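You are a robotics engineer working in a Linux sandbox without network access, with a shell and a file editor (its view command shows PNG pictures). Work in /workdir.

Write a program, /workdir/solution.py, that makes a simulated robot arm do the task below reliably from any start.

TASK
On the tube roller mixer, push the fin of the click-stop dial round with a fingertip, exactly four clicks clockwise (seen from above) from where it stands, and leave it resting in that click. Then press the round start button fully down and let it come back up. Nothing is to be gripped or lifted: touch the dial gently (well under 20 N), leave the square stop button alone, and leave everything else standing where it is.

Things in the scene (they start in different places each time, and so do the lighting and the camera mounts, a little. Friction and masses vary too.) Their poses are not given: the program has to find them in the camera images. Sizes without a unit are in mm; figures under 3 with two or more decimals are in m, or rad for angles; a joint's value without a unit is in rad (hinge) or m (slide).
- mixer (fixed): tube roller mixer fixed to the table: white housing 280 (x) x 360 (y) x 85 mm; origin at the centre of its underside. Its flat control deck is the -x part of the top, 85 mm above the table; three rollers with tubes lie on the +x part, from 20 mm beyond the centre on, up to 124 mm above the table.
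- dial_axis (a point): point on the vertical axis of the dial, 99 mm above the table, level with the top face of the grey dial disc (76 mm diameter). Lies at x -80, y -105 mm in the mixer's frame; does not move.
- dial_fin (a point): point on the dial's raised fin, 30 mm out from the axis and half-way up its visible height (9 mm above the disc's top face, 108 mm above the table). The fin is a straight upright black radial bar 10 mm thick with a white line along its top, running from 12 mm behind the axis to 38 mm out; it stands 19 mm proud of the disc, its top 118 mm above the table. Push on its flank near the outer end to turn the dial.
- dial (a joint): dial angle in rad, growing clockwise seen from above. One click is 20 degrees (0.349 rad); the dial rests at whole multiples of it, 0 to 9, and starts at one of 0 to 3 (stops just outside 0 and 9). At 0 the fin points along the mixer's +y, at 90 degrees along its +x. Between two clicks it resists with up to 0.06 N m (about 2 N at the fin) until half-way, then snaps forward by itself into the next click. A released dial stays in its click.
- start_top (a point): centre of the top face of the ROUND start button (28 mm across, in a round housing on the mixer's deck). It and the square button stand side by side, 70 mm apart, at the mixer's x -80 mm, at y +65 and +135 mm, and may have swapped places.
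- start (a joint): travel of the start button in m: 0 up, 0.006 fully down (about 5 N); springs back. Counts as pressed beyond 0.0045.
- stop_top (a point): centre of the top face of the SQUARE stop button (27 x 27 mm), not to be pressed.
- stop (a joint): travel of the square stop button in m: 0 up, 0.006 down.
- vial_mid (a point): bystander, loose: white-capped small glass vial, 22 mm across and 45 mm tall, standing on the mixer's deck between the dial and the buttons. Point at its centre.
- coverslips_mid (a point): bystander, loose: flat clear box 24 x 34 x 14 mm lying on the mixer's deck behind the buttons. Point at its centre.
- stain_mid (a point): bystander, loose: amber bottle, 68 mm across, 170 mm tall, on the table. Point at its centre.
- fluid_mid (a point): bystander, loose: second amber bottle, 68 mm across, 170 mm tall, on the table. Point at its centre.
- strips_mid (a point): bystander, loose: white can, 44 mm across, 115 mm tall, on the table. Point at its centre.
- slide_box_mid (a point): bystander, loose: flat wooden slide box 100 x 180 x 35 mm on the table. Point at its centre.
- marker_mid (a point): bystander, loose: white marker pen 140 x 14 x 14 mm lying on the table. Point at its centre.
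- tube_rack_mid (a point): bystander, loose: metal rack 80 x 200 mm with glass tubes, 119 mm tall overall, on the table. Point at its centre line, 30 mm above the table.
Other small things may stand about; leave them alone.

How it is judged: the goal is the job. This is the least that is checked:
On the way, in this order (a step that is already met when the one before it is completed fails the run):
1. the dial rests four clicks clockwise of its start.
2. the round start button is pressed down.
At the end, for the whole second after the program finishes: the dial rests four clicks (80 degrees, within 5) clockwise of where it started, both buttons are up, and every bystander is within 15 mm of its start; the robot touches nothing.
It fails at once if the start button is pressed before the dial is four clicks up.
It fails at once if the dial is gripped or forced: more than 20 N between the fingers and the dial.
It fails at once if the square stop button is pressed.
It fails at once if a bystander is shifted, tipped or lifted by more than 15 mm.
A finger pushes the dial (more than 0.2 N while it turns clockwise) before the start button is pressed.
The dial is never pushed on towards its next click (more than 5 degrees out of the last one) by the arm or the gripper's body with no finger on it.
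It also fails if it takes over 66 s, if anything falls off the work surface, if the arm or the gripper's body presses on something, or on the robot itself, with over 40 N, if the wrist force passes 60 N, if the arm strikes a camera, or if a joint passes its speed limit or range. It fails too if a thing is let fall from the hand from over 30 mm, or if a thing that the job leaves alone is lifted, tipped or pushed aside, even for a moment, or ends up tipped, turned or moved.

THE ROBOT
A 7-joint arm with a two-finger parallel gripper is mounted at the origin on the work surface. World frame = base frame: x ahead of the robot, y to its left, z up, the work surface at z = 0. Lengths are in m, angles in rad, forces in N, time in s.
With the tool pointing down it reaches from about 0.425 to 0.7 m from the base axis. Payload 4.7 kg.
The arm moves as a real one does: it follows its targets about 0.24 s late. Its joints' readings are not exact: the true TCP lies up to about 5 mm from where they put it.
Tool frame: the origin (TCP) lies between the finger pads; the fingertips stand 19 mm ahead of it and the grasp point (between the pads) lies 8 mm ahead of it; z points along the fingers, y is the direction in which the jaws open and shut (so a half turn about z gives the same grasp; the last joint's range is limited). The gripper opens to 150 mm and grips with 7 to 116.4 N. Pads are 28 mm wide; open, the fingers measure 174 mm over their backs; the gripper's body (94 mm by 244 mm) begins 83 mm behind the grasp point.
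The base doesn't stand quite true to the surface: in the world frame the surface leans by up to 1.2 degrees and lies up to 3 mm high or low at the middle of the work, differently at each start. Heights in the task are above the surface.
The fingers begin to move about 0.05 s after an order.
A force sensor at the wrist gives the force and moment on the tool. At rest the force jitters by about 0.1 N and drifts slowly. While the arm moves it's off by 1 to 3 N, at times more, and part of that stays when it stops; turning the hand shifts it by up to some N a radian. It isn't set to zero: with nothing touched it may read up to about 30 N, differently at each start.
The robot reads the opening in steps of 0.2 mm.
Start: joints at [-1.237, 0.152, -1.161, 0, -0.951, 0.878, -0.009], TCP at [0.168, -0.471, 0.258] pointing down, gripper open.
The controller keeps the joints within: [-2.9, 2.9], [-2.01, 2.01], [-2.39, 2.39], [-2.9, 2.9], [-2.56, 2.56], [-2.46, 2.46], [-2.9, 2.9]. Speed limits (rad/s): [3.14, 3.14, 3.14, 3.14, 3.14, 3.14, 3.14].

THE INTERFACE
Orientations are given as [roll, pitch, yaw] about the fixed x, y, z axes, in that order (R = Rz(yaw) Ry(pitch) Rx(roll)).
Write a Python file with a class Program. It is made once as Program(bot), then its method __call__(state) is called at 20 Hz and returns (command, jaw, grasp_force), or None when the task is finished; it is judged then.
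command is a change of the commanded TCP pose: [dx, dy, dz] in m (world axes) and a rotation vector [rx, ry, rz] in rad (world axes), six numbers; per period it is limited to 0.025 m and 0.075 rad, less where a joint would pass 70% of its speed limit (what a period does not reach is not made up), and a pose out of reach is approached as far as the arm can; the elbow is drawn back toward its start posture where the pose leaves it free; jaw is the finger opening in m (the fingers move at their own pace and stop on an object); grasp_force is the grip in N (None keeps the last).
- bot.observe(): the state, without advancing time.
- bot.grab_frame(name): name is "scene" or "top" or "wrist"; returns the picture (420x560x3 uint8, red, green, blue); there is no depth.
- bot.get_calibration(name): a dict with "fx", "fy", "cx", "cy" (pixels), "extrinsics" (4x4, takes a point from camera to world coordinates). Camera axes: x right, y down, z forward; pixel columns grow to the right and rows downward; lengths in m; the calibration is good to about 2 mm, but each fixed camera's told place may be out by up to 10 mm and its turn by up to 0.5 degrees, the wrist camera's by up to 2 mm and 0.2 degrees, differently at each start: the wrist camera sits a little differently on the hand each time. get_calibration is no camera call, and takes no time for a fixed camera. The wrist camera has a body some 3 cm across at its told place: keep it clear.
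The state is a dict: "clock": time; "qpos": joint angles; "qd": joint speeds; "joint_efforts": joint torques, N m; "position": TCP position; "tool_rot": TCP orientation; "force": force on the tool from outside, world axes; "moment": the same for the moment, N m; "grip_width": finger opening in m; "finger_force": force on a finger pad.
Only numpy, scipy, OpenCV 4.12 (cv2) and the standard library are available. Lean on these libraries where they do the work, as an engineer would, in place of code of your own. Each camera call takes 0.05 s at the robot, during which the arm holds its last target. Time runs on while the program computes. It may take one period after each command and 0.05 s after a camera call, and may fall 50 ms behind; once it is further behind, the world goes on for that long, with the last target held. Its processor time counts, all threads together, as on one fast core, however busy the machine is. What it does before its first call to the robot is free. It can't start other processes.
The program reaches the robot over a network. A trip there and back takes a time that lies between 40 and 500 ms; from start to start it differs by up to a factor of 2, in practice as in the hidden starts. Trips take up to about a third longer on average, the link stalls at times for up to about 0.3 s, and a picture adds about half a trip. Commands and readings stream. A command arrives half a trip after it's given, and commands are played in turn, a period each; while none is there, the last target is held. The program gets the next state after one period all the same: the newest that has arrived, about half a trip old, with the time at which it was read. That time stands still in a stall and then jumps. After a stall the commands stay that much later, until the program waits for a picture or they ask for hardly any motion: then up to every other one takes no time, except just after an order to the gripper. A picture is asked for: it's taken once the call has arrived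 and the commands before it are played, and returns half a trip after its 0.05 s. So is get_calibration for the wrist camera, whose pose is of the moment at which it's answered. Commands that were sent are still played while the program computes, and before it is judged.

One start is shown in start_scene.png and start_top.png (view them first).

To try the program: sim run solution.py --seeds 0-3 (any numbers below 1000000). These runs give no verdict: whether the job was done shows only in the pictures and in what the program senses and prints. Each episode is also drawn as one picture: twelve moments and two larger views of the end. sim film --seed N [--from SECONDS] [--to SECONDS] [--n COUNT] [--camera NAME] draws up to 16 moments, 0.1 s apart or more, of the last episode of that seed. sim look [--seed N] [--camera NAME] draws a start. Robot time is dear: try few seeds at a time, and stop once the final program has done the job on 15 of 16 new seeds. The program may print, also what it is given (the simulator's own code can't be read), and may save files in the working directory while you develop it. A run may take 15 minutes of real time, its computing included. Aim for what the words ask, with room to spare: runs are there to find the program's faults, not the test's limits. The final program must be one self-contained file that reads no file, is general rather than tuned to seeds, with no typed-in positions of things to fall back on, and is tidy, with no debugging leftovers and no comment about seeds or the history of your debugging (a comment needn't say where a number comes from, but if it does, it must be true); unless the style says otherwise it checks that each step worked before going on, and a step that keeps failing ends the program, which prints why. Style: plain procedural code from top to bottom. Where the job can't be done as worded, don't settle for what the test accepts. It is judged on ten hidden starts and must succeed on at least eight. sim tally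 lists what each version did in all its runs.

View /workdir/start_scene.png

View /workdir/start_top.png

```bash
cd /workdir; ls -la; sim --help; sim run --help; sim look --help; sim film --help; python3 -c "import numpy,scipy,cv2;print(numpy.__version__,scipy.__version__,cv2.__version__)"; nproc
```

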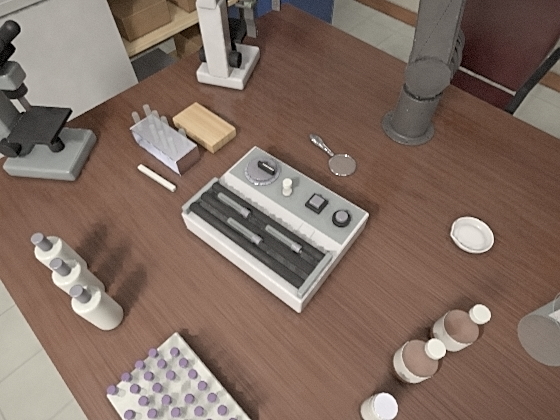

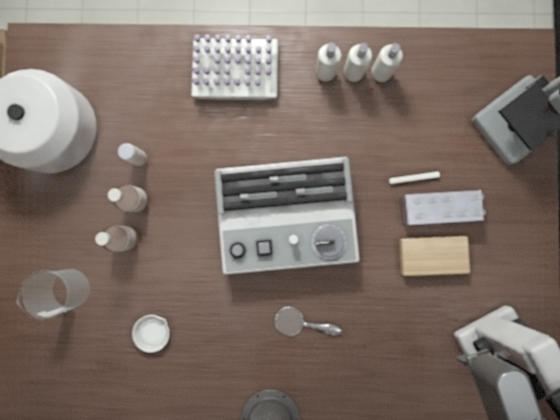

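```text
total 664
drwxr-xr-x  3 agent agent   4096 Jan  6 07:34 .
drwxr-xr-x 23 root  root    4096 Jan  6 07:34 ..
drwxr-xr-x  2 agent agent   4096 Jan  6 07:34 pics
-rw-r--r--  1 agent agent 372995 Jan  1  1970 start_scene.png
-rw-r--r--  1 agent agent 289092 Jan  1  1970 start_top.png
usage: sim [-h] {run,look,film,tally} ...

positional arguments:
  {run,look,film,tally}

options:
  -h, --help            show this help message and exit
usage: sim run [-h] [--seeds SEEDS] [--film] program

positional arguments:
  program

options:
  -h, --help     show this help message and exit
  --seeds SEEDS
  --film
usage: sim look [-h] [--seed SEED] [--camera CAMERA]

options:
  -h, --help       show this help message and exit
  --seed SEED
  --camera CAMERA
usage: sim film [-h] [--seed SEED] [--from START] [--to STOP] [--n N]
                [--camera CAMERA]

options:
  -h, --help       show this help message and exit
  --seed SEED
  --from START
  --to STOP
  --n N
  --camera CAMERA
2.3.5 1.16.1 4.12.0
4
```

```bash
cd /workdir; for s in 1 2 3 4 5 6; do sim look --seed $s --camera top; done; sim look --seed 1 --camera wrist; sim look --seed 1; ls -la pics; sim tally
```

```text
picture: /workdir/pics/look_1.png
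picture: /workdir/pics/look_2.png
picture: /workdir/pics/look_3.png
picture: /workdir/pics/look_4.png
picture: /workdir/pics/look_5.png
picture: /workdir/pics/look_6.png
picture: /workdir/pics/look_7.png
picture: /workdir/pics/look_8.png
total 2372
drwxr-xr-x 2 agent agent   4096 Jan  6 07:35 .
drwxr-xr-x 3 agent agent   4096 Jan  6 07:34 ..
-rw-r--r-- 1 agent agent 289357 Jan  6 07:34 look_1.png
-rw-r--r-- 1 agent agent 293770 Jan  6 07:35 look_2.png
-rw-r--r-- 1 agent agent 285256 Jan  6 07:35 look_3.png
-rw-r--r-- 1 agent agent 292741 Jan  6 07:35 look_4.png
-rw-r--r-- 1 agent agent 295870 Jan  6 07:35 look_5.png
-rw-r--r-- 1 agent agent 287183 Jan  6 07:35 look_6.png
-rw-r--r-- 1 agent agent 284982 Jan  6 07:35 look_7.png
-rw-r--r-- 1 agent agent 374580 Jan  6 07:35 look_8.png
no runs yet
```

```bash
cd /workdir; python3 -c "
import cv2,numpy as np
im=[cv2.imread(f'pics/look_{i}.png') for i in range(1,9)]
im.append(im[0]*0)
cv2.imwrite('m.png',np.vstack([np.hstack(im[i*3:i*3+3]) for i in range(3)]))"
```

View /workdir/m.png

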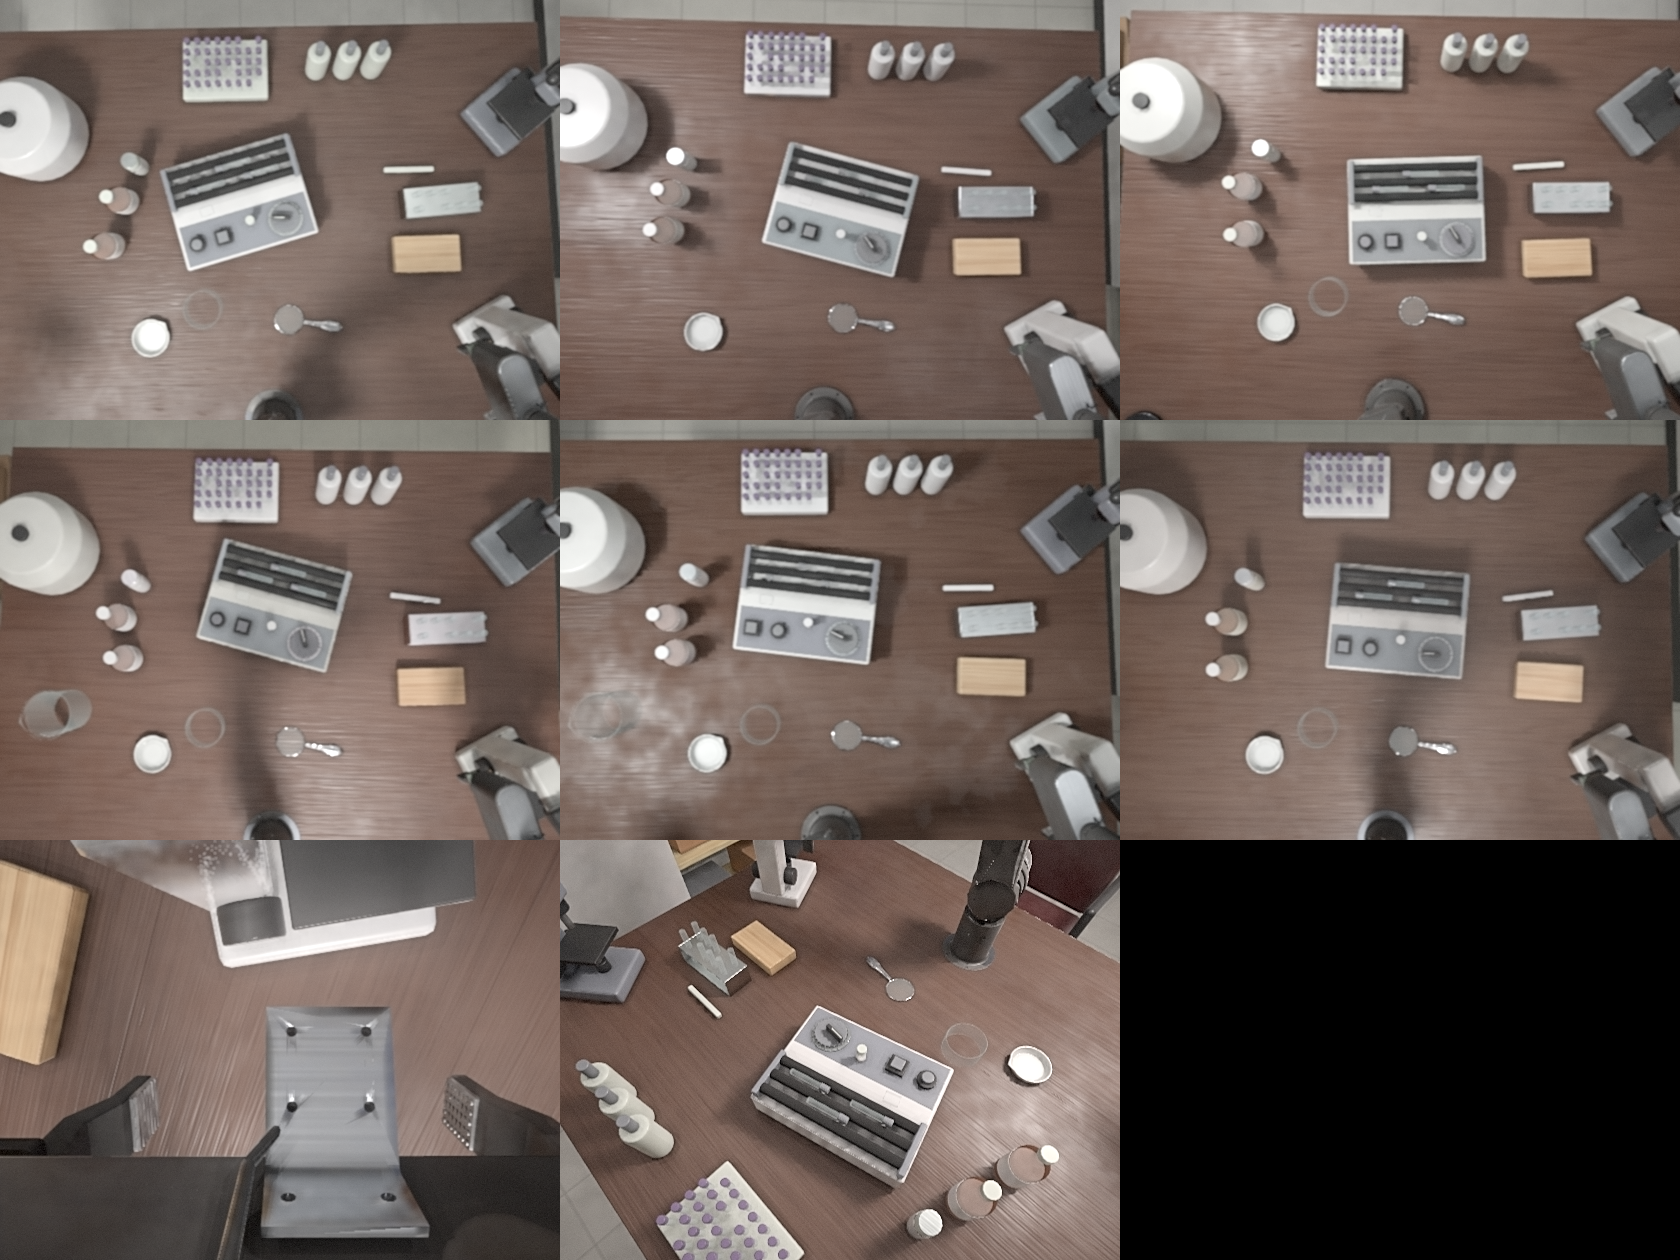

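```bash
cd /workdir; mkdir -p dev; cat > dev/p0.py <<'E'
import numpy as np, cv2, pickle
from scipy.spatial.transform import Rotation as R
np.set_printoptions(precision=4,suppress=True,linewidth=150)
class Program:
    def __init__(s,bot):
        s.bot=bot
    def __call__(s,st):
        print(st)
        for n in ('scene','top','wrist'):
            c=s.bot.get_calibration(n); print(n,c)
            cv2.imwrite(f'/workdir/dev/p0_{n}.png',s.bot.grab_frame(n)[...,::-1])
            print(s.bot.observe()['clock'])
        T=np.eye(4);T[:3,3]=st['position'];r=np.array(st['tool_rot'])
        T[:3,:3]=r if r.shape==(3,3) else R.from_euler('xyz',r).as_matrix()
        print(T);print(np.linalg.inv(T)@np.array(c['extrinsics']))
        return None
E
sim run dev/p0.py --seeds 1
```

```text
seed 1: ran (1.74 s)
  peaks (forces smoothed over 0.04 s; joint_speed as a share of its limit): {'wrist_N': 4.39, 'joint_speed': 0.02}
  printed:
    {'clock': 0.0, 'qpos': array([-1.2429,  0.1591, -1.1717,  0.0044, -0.9563,  0.8741, -0.0086]), 'qd': array([ 0.0041, -0.0123,  0.0282,  0.0033,  0.0134,  0.0613,  0.    ]), 'joint_efforts': array([  0.4873, -28.7571,  22.7897,  -0.8032,   2.693 ,   0.0763,   0.0047]), 'position': array([ 0.1658, -0.4672,  0.2484]), 'tool_rot': array([ 3.1371, -0.0195,  1.9085]), 'force': array([  2.2447, -13.7054,  -6.2953]), 'moment': array([-0.166 , -0.0244, -0.0238]), 'finger_force': 0.0, 'grip_width': 0.149885}
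    scene {'fx': 361.3856607313664, 'fy': 361.3856607313664, 'cx': 275.3160136546404, 'cy': 207.08145200671765, 'extrinsics': array([[-0.7078,  0.6042, -0.366 ,  0.8719],
           [ 0.7062,  0.6173, -0.3467,  0.2798],
           [ 0.0165, -0.5039, -0.8636,  0.7957],
           [ 0.    ,  0.    ,  0.    ,  1.    ]])}
    0.1
    top {'fx': 440.17654234985093, 'fy': 440.17654234985093, 'cx': 280.1198906333016, 'cy': 207.48619971513335, 'extrinsics': array([[-0.0201, -0.9981,  0.0578,  0.5024],
           [-0.9998,  0.0202,  0.0022, -0.0182],
           [-0.0034, -0.0577, -0.9983,  1.2483],
           [ 0.    ,  0.    ,  0.    ,  1.    ]])}
    0.2333
    wrist {'fx': 403.37443003009815, 'fy': 403.37443003009815, 'cx': 280.9849265741349, 'cy': 210.14718938718363, 'extrinsics': array([[-0.9433, -0.3225, -0.079 ,  0.2015],
           [-0.332 ,  0.913 ,  0.2371, -0.5365],
           [-0.0043,  0.2499, -0.9683,  0.43  ],
           [ 0.    ,  0.    ,  0.    ,  1.    ]])}
    0.4167
    [[-0.3313  0.9435 -0.0023  0.1658]
     [ 0.9433  0.3312  0.0199 -0.4672]
     [ 0.0195  0.0045 -0.9998  0.2484]
     [ 0.      0.      0.      1.    ]]
    [[-0.0008  0.973   0.2309 -0.0736]
     [-1.     -0.0007 -0.0003  0.0115]
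     [-0.0001 -0.2309  0.973  -0.183 ]
     [ 0.      0.      0.      1.    ]]
1 run
```

```bash
cd /workdir; python3 -c "
import cv2
cv2.imwrite('m.png',cv2.resize(cv2.imread('dev/p0_wrist.png'),None,fx=2,fy=2,interpolation=cv2.INTER_CUBIC))"; ls pics
```

View /workdir/m.png

```text
look_1.png
look_2.png
look_3.png
look_4.png
look_5.png
look_6.png
look_7.png
look_8.png
```

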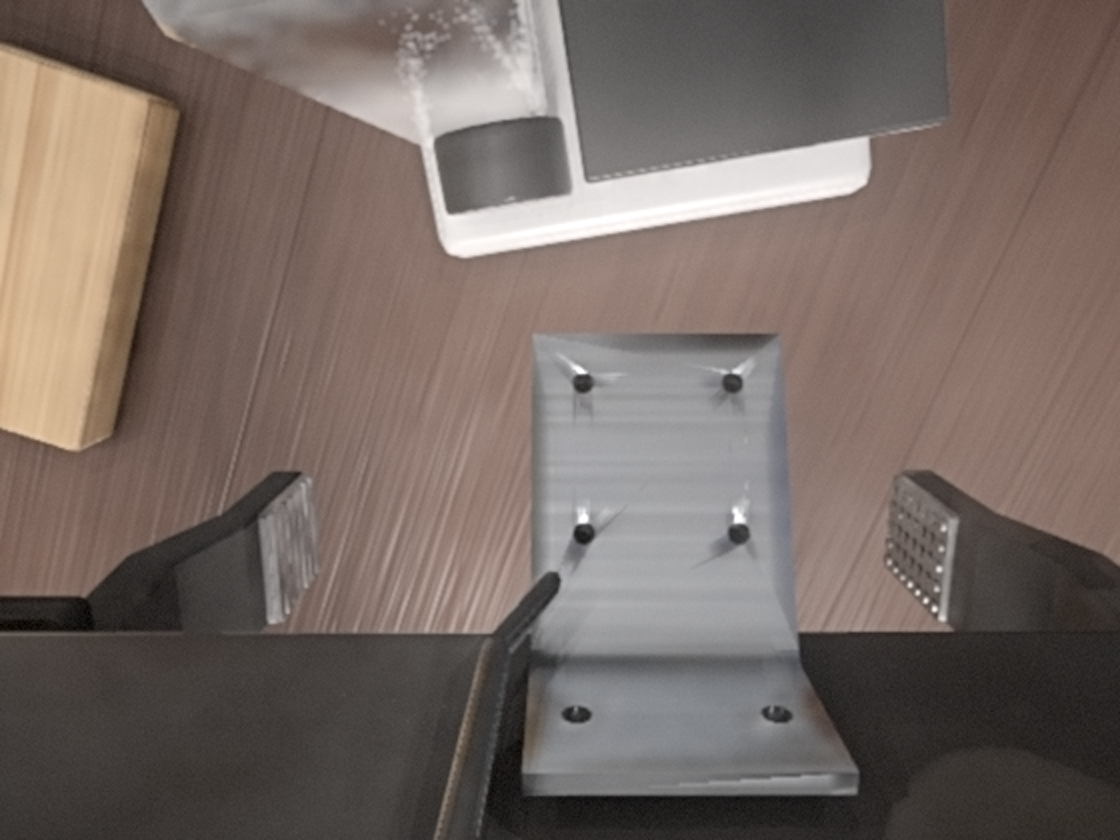

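```bash
cd /workdir; cat > dev/r0.py <<'E'
import cv2,numpy as np
E=np.array([[-0.0201, -0.9981,  0.0578,  0.5024],[-0.9998,  0.0202,  0.0022, -0.0182],[-0.0034, -0.0577, -0.9983,  1.2483],[0,0,0,1]])
K=np.array([[440.18,0,280.12],[0,440.18,207.49],[0,0,1]])
def rect(im,z,x0,y0,res,n):
    Ei=np.linalg.inv(E)
    A=np.array([[res,0,x0],[0,-res,y0],[0,0,z],[0,0,1]])
    return cv2.warpPerspective(im,K@Ei[:3]@A,n,flags=cv2.INTER_CUBIC|cv2.WARP_INVERSE_MAP)
cv2.imwrite('m.png',np.hstack([rect(cv2.imread(f),.085,.25,.35,.001,(600,700)) for f in ('dev/p0_top.png','pics/look_3.png','pics/look_6.png')]))
E
python3 dev/r0.py
```

View /workdir/m.png

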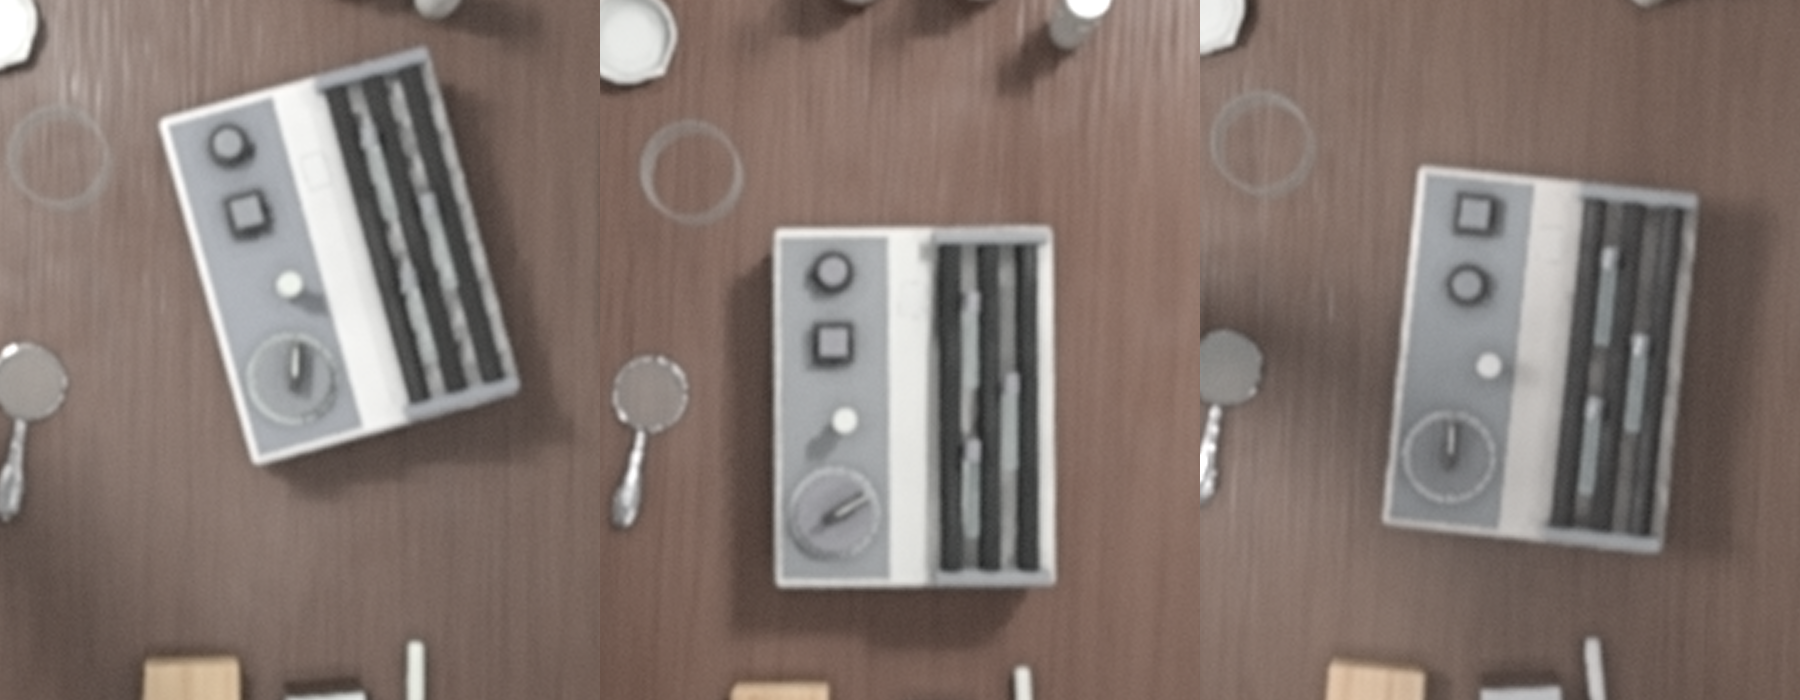

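```bash
cd /workdir; cat > dev/p1.py <<'E'
import numpy as np, cv2, pickle, time
from scipy.spatial.transform import Rotation as Rot
np.set_printoptions(precision=4,suppress=True,linewidth=170)
def rot2(a): return np.array([[np.cos(a),-np.sin(a)],[np.sin(a),np.cos(a)]])
def rectify(im,cal,centre,yaw,z,res,size):
    K=np.array([[cal['fx'],0,cal['cx']],[0,cal['fy'],cal['cy']],[0,0,1]])
    L=rot2(yaw)*res
    o=np.asarray(centre)-L@((np.array(size)-1)/2)
    A=np.array([[*L[0],o[0]],[*L[1],o[1]],[0,0,z],[0,0,1]])
    return cv2.warpPerspective(im,K@np.linalg.inv(cal['extrinsics'])[:3]@A,size,flags=cv2.INTER_LINEAR|cv2.WARP_INVERSE_MAP)
def find_mixer(im,cal):
    g=im.min(axis=2).astype(np.float32)
    res=.004
    x,y=np.meshgrid((np.arange(81)-40)*res,(np.arange(101)-50)*res)
    t=np.full(x.shape,.3,np.float32)
    t[(abs(x)<.14)&(abs(y)<.18)]=1
    t[(abs(x+.08)<.053)&(abs(y)<.172)]=.6
    t[(x>.018)&(x<.13)&(abs(y)<.165)]=.25
    best=(-1,)
    for yaw in np.radians(np.arange(-45,45.1,1.5)):
        v=rectify(g,cal,(.56,0),yaw,.085,res,(181,221))
        _,s,_,loc=cv2.minMaxLoc(cv2.matchTemplate(v,t,cv2.TM_CCOEFF_NORMED))
        if s>best[0]: best=(s,np.array([.56,0])+rot2(yaw)@(np.array(loc)-[50,60])*res,yaw)
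    return best
def down(yaw): return Rot.from_euler('xyz',[np.pi,0,yaw])
class Program:
    def __init__(s,bot):
        s.bot=bot; s.g=None; s.log=[]; s.pics=[]
    def __call__(s,st):
        s.st=st
        if s.g is None: s.g=s.run()
        s.log.append((dict(st),getattr(s,'p',None),getattr(s,'yaw',None)))
        return next(s.g,None)
    def move(s,p,yaw,v=.25,w=1.0):
        p=np.array(p);p0=s.p.copy();y0=s.yaw
        n=int(max(np.linalg.norm(p-p0)/v,abs(yaw-y0)/w,.2)*1.5/.05)+1
        for i in range(1,n+1):
            u=i/n;u=u*u*(3-2*u)
            q=p0+(p-p0)*u;yy=y0+(yaw-y0)*u
            c=np.r_[q-s.p,0,0,yy-s.yaw];s.p=q;s.yaw=yy
            yield c,s.jaw,20
    def wait(s,n):
        for i in range(n): yield np.zeros(6),s.jaw,20
    def snap(s,name='wrist'):
        im=s.bot.grab_frame(name);c=s.bot.get_calibration(name);st=s.bot.observe()
        s.pics.append((name,im,c,st))
        T=np.eye(4);T[:3,3]=st['position'];T[:3,:3]=Rot.from_euler('xyz',st['tool_rot']).as_matrix()
        if name=='wrist':
            X=np.linalg.inv(T)@c['extrinsics']
            print(round(st['clock'],2),'cmd',s.p,round(s.yaw,3),'err',st['position']-s.p,(Rot.from_matrix(T[:3,:3])*down(s.yaw).inv()).as_rotvec(),'X',X[:3,3],Rot.from_matrix(X[:3,:3]).as_rotvec(),'\n   q',st['qpos'],'F',st['force'],st['grip_width'])
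        return im,c
    def run(s):
        s.jaw=.15
        s.p=np.array([.168,-.471,.258]);s.yaw=s.st['tool_rot'][2]
        yield from s.wait(10)
        s.snap()
        sc,c,psi=find_mixer(*s.snap('top'));print(sc,c,psi)
        M=lambda x,y,z:np.r_[c+rot2(psi)@[x,y],z]
        s.jaw=0
        yield from s.move([.33,-.36,.28],2.3)
        for p,yaw,jaw in [(M(-.16,.0,.25),np.pi,0),(M(-.165,-.06,.2),np.pi,0.08),(M(-.08,-.19,.18),1.5*np.pi,0.04),(M(-.08,.015,.2),1.5*np.pi,0.1),(M(-.08,.185,.24),.5*np.pi,0.12),(M(-.08,-.02,.18),.5*np.pi,0),(M(-.02,-.05,.18),np.pi-2.5,0)]:
            s.jaw=jaw
            yield from s.move(p,yaw+psi)
            yield from s.wait(20)
            s.snap();s.snap('scene')
        pickle.dump((s.pics,s.log,c,psi),open('/workdir/dev/p1.pkl','wb'))
E
sim run dev/p1.py --seeds 1; python3 -c "
import pickle,cv2,numpy as np
P=pickle.load(open('dev/p1.pkl','rb'))[0]
im=[p[1][...,::-1] for p in P if p[0]=='wrist'][1:]+[p[1][...,::-1] for p in P if p[0]=='scene'][-2:]
cv2.imwrite('m.png',np.vstack([np.hstack(im[i*3:i*3+3]) for i in range(3)]))"
```

View /workdir/m.png

```text
seed 1: ran (26.78 s, 0.06 s of it while the program computed)
  peaks (forces smoothed over 0.04 s; joint_speed as a share of its limit): {'wrist_N': 5.28, 'joint_speed': 0.35}
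  printed:
    0.68 cmd [ 0.168 -0.471  0.258] 1.908 err [-0.0019  0.0031 -0.0084] [0.0166 0.0011 0.0001] X [-0.0736  0.0114 -0.1827] [-0.1834  0.1838 -1.5636] 
       q [-1.2428  0.158  -1.1702  0.0044 -0.9559  0.8735 -0.0086] F [  2.7169 -14.305   -2.2036] 0.149885
    0.7670170068740845 [0.5885 0.0946] 0.2617993877991494
    5.86 cmd [0.4339 0.0532 0.25  ] 3.403 err [ 0.     -0.0001 -0.0005] [-0.0005  0.0003  0.005 ] X [-0.0736  0.0114 -0.1827] [-0.1834  0.1838 -1.5636] 
       q [ 0.1116 -0.0198 -1.3472 -0.0005 -1.0105  0.804  -0.1553] F [  3.4247 -10.4418  -3.2637] 0.000465
    7.67 cmd [ 0.4446 -0.0061  0.2   ] 3.403 err [ 0.0001  0.0008 -0.0005] [ 0.0015 -0.0002  0.0052] X [-0.0736  0.0114 -0.1827] [-0.1835  0.1839 -1.5636] 
       q [-0.0237 -0.0012 -1.4473  0.0015 -0.9759  0.7194 -0.2905] F [  3.3008 -11.0472  -3.268 ] 0.07998
    11.39 cmd [ 0.5604 -0.1096  0.18  ] 4.974 err [ 0.0002 -0.0001 -0.0005] [-0.0006 -0.0002  0.0053] X [-0.0736  0.0114 -0.1827] [-0.1834  0.1839 -1.5636] 
       q [-0.201   0.3472 -1.1209 -0.0006 -0.8472  0.826  -2.0389] F [-0.2496 -9.7142 -3.4187] 0.03999
    13.97 cmd [0.5073 0.0884 0.2   ] 4.974 err [ 0.0001 -0.0001 -0.0005] [-0.0005 -0.      0.005 ] X [-0.0736  0.0114 -0.1827] [-0.1834  0.1838 -1.5636] 
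       q [ 0.1637  0.1897 -1.2542 -0.0005 -0.9112  0.7866 -1.6739] F [-0.4344 -9.5982 -3.3626] 0.099975
    20.02 cmd [0.4633 0.2526 0.24  ] 1.833 err [-0.      0.0003 -0.0005] [0.0004 0.0002 0.0048] X [-0.0736  0.0114 -0.1827] [-0.1834  0.1839 -1.5636] 
       q [ 0.4905  0.2253 -1.1234  0.0004 -0.916   0.8769  1.7948] F [  2.6826 -14.3681  -3.3187] 0.11997
    22.62 cmd [0.5164 0.0546 0.18  ] 1.833 err [ 0.      0.0005 -0.0005] [0.0009 0.     0.0052] X [-0.0736  0.0114 -0.1827] [-0.1834  0.1838 -1.5636] 
       q [ 0.0967  0.2047 -1.2838  0.0009 -0.8968  0.7562  1.4005] F [  2.5276 -14.2993  -3.1723] 0.000465
    25.34 cmd [0.5821 0.0411 0.18  ] 0.903 err [ 0.0001  0.0001 -0.0005] [-0.0002 -0.0001  0.0052] X [-0.0736  0.0114 -0.1827] [-0.1834  0.1838 -1.5636] 
       q [ 0.0629  0.3831 -1.0775 -0.0002 -0.8366  0.8444  2.2959] F [  0.2798 -14.5655  -3.2415] 0.000465
seed 1 drawn, picture: /workdir/pics/film_2_1.png
1 run
```

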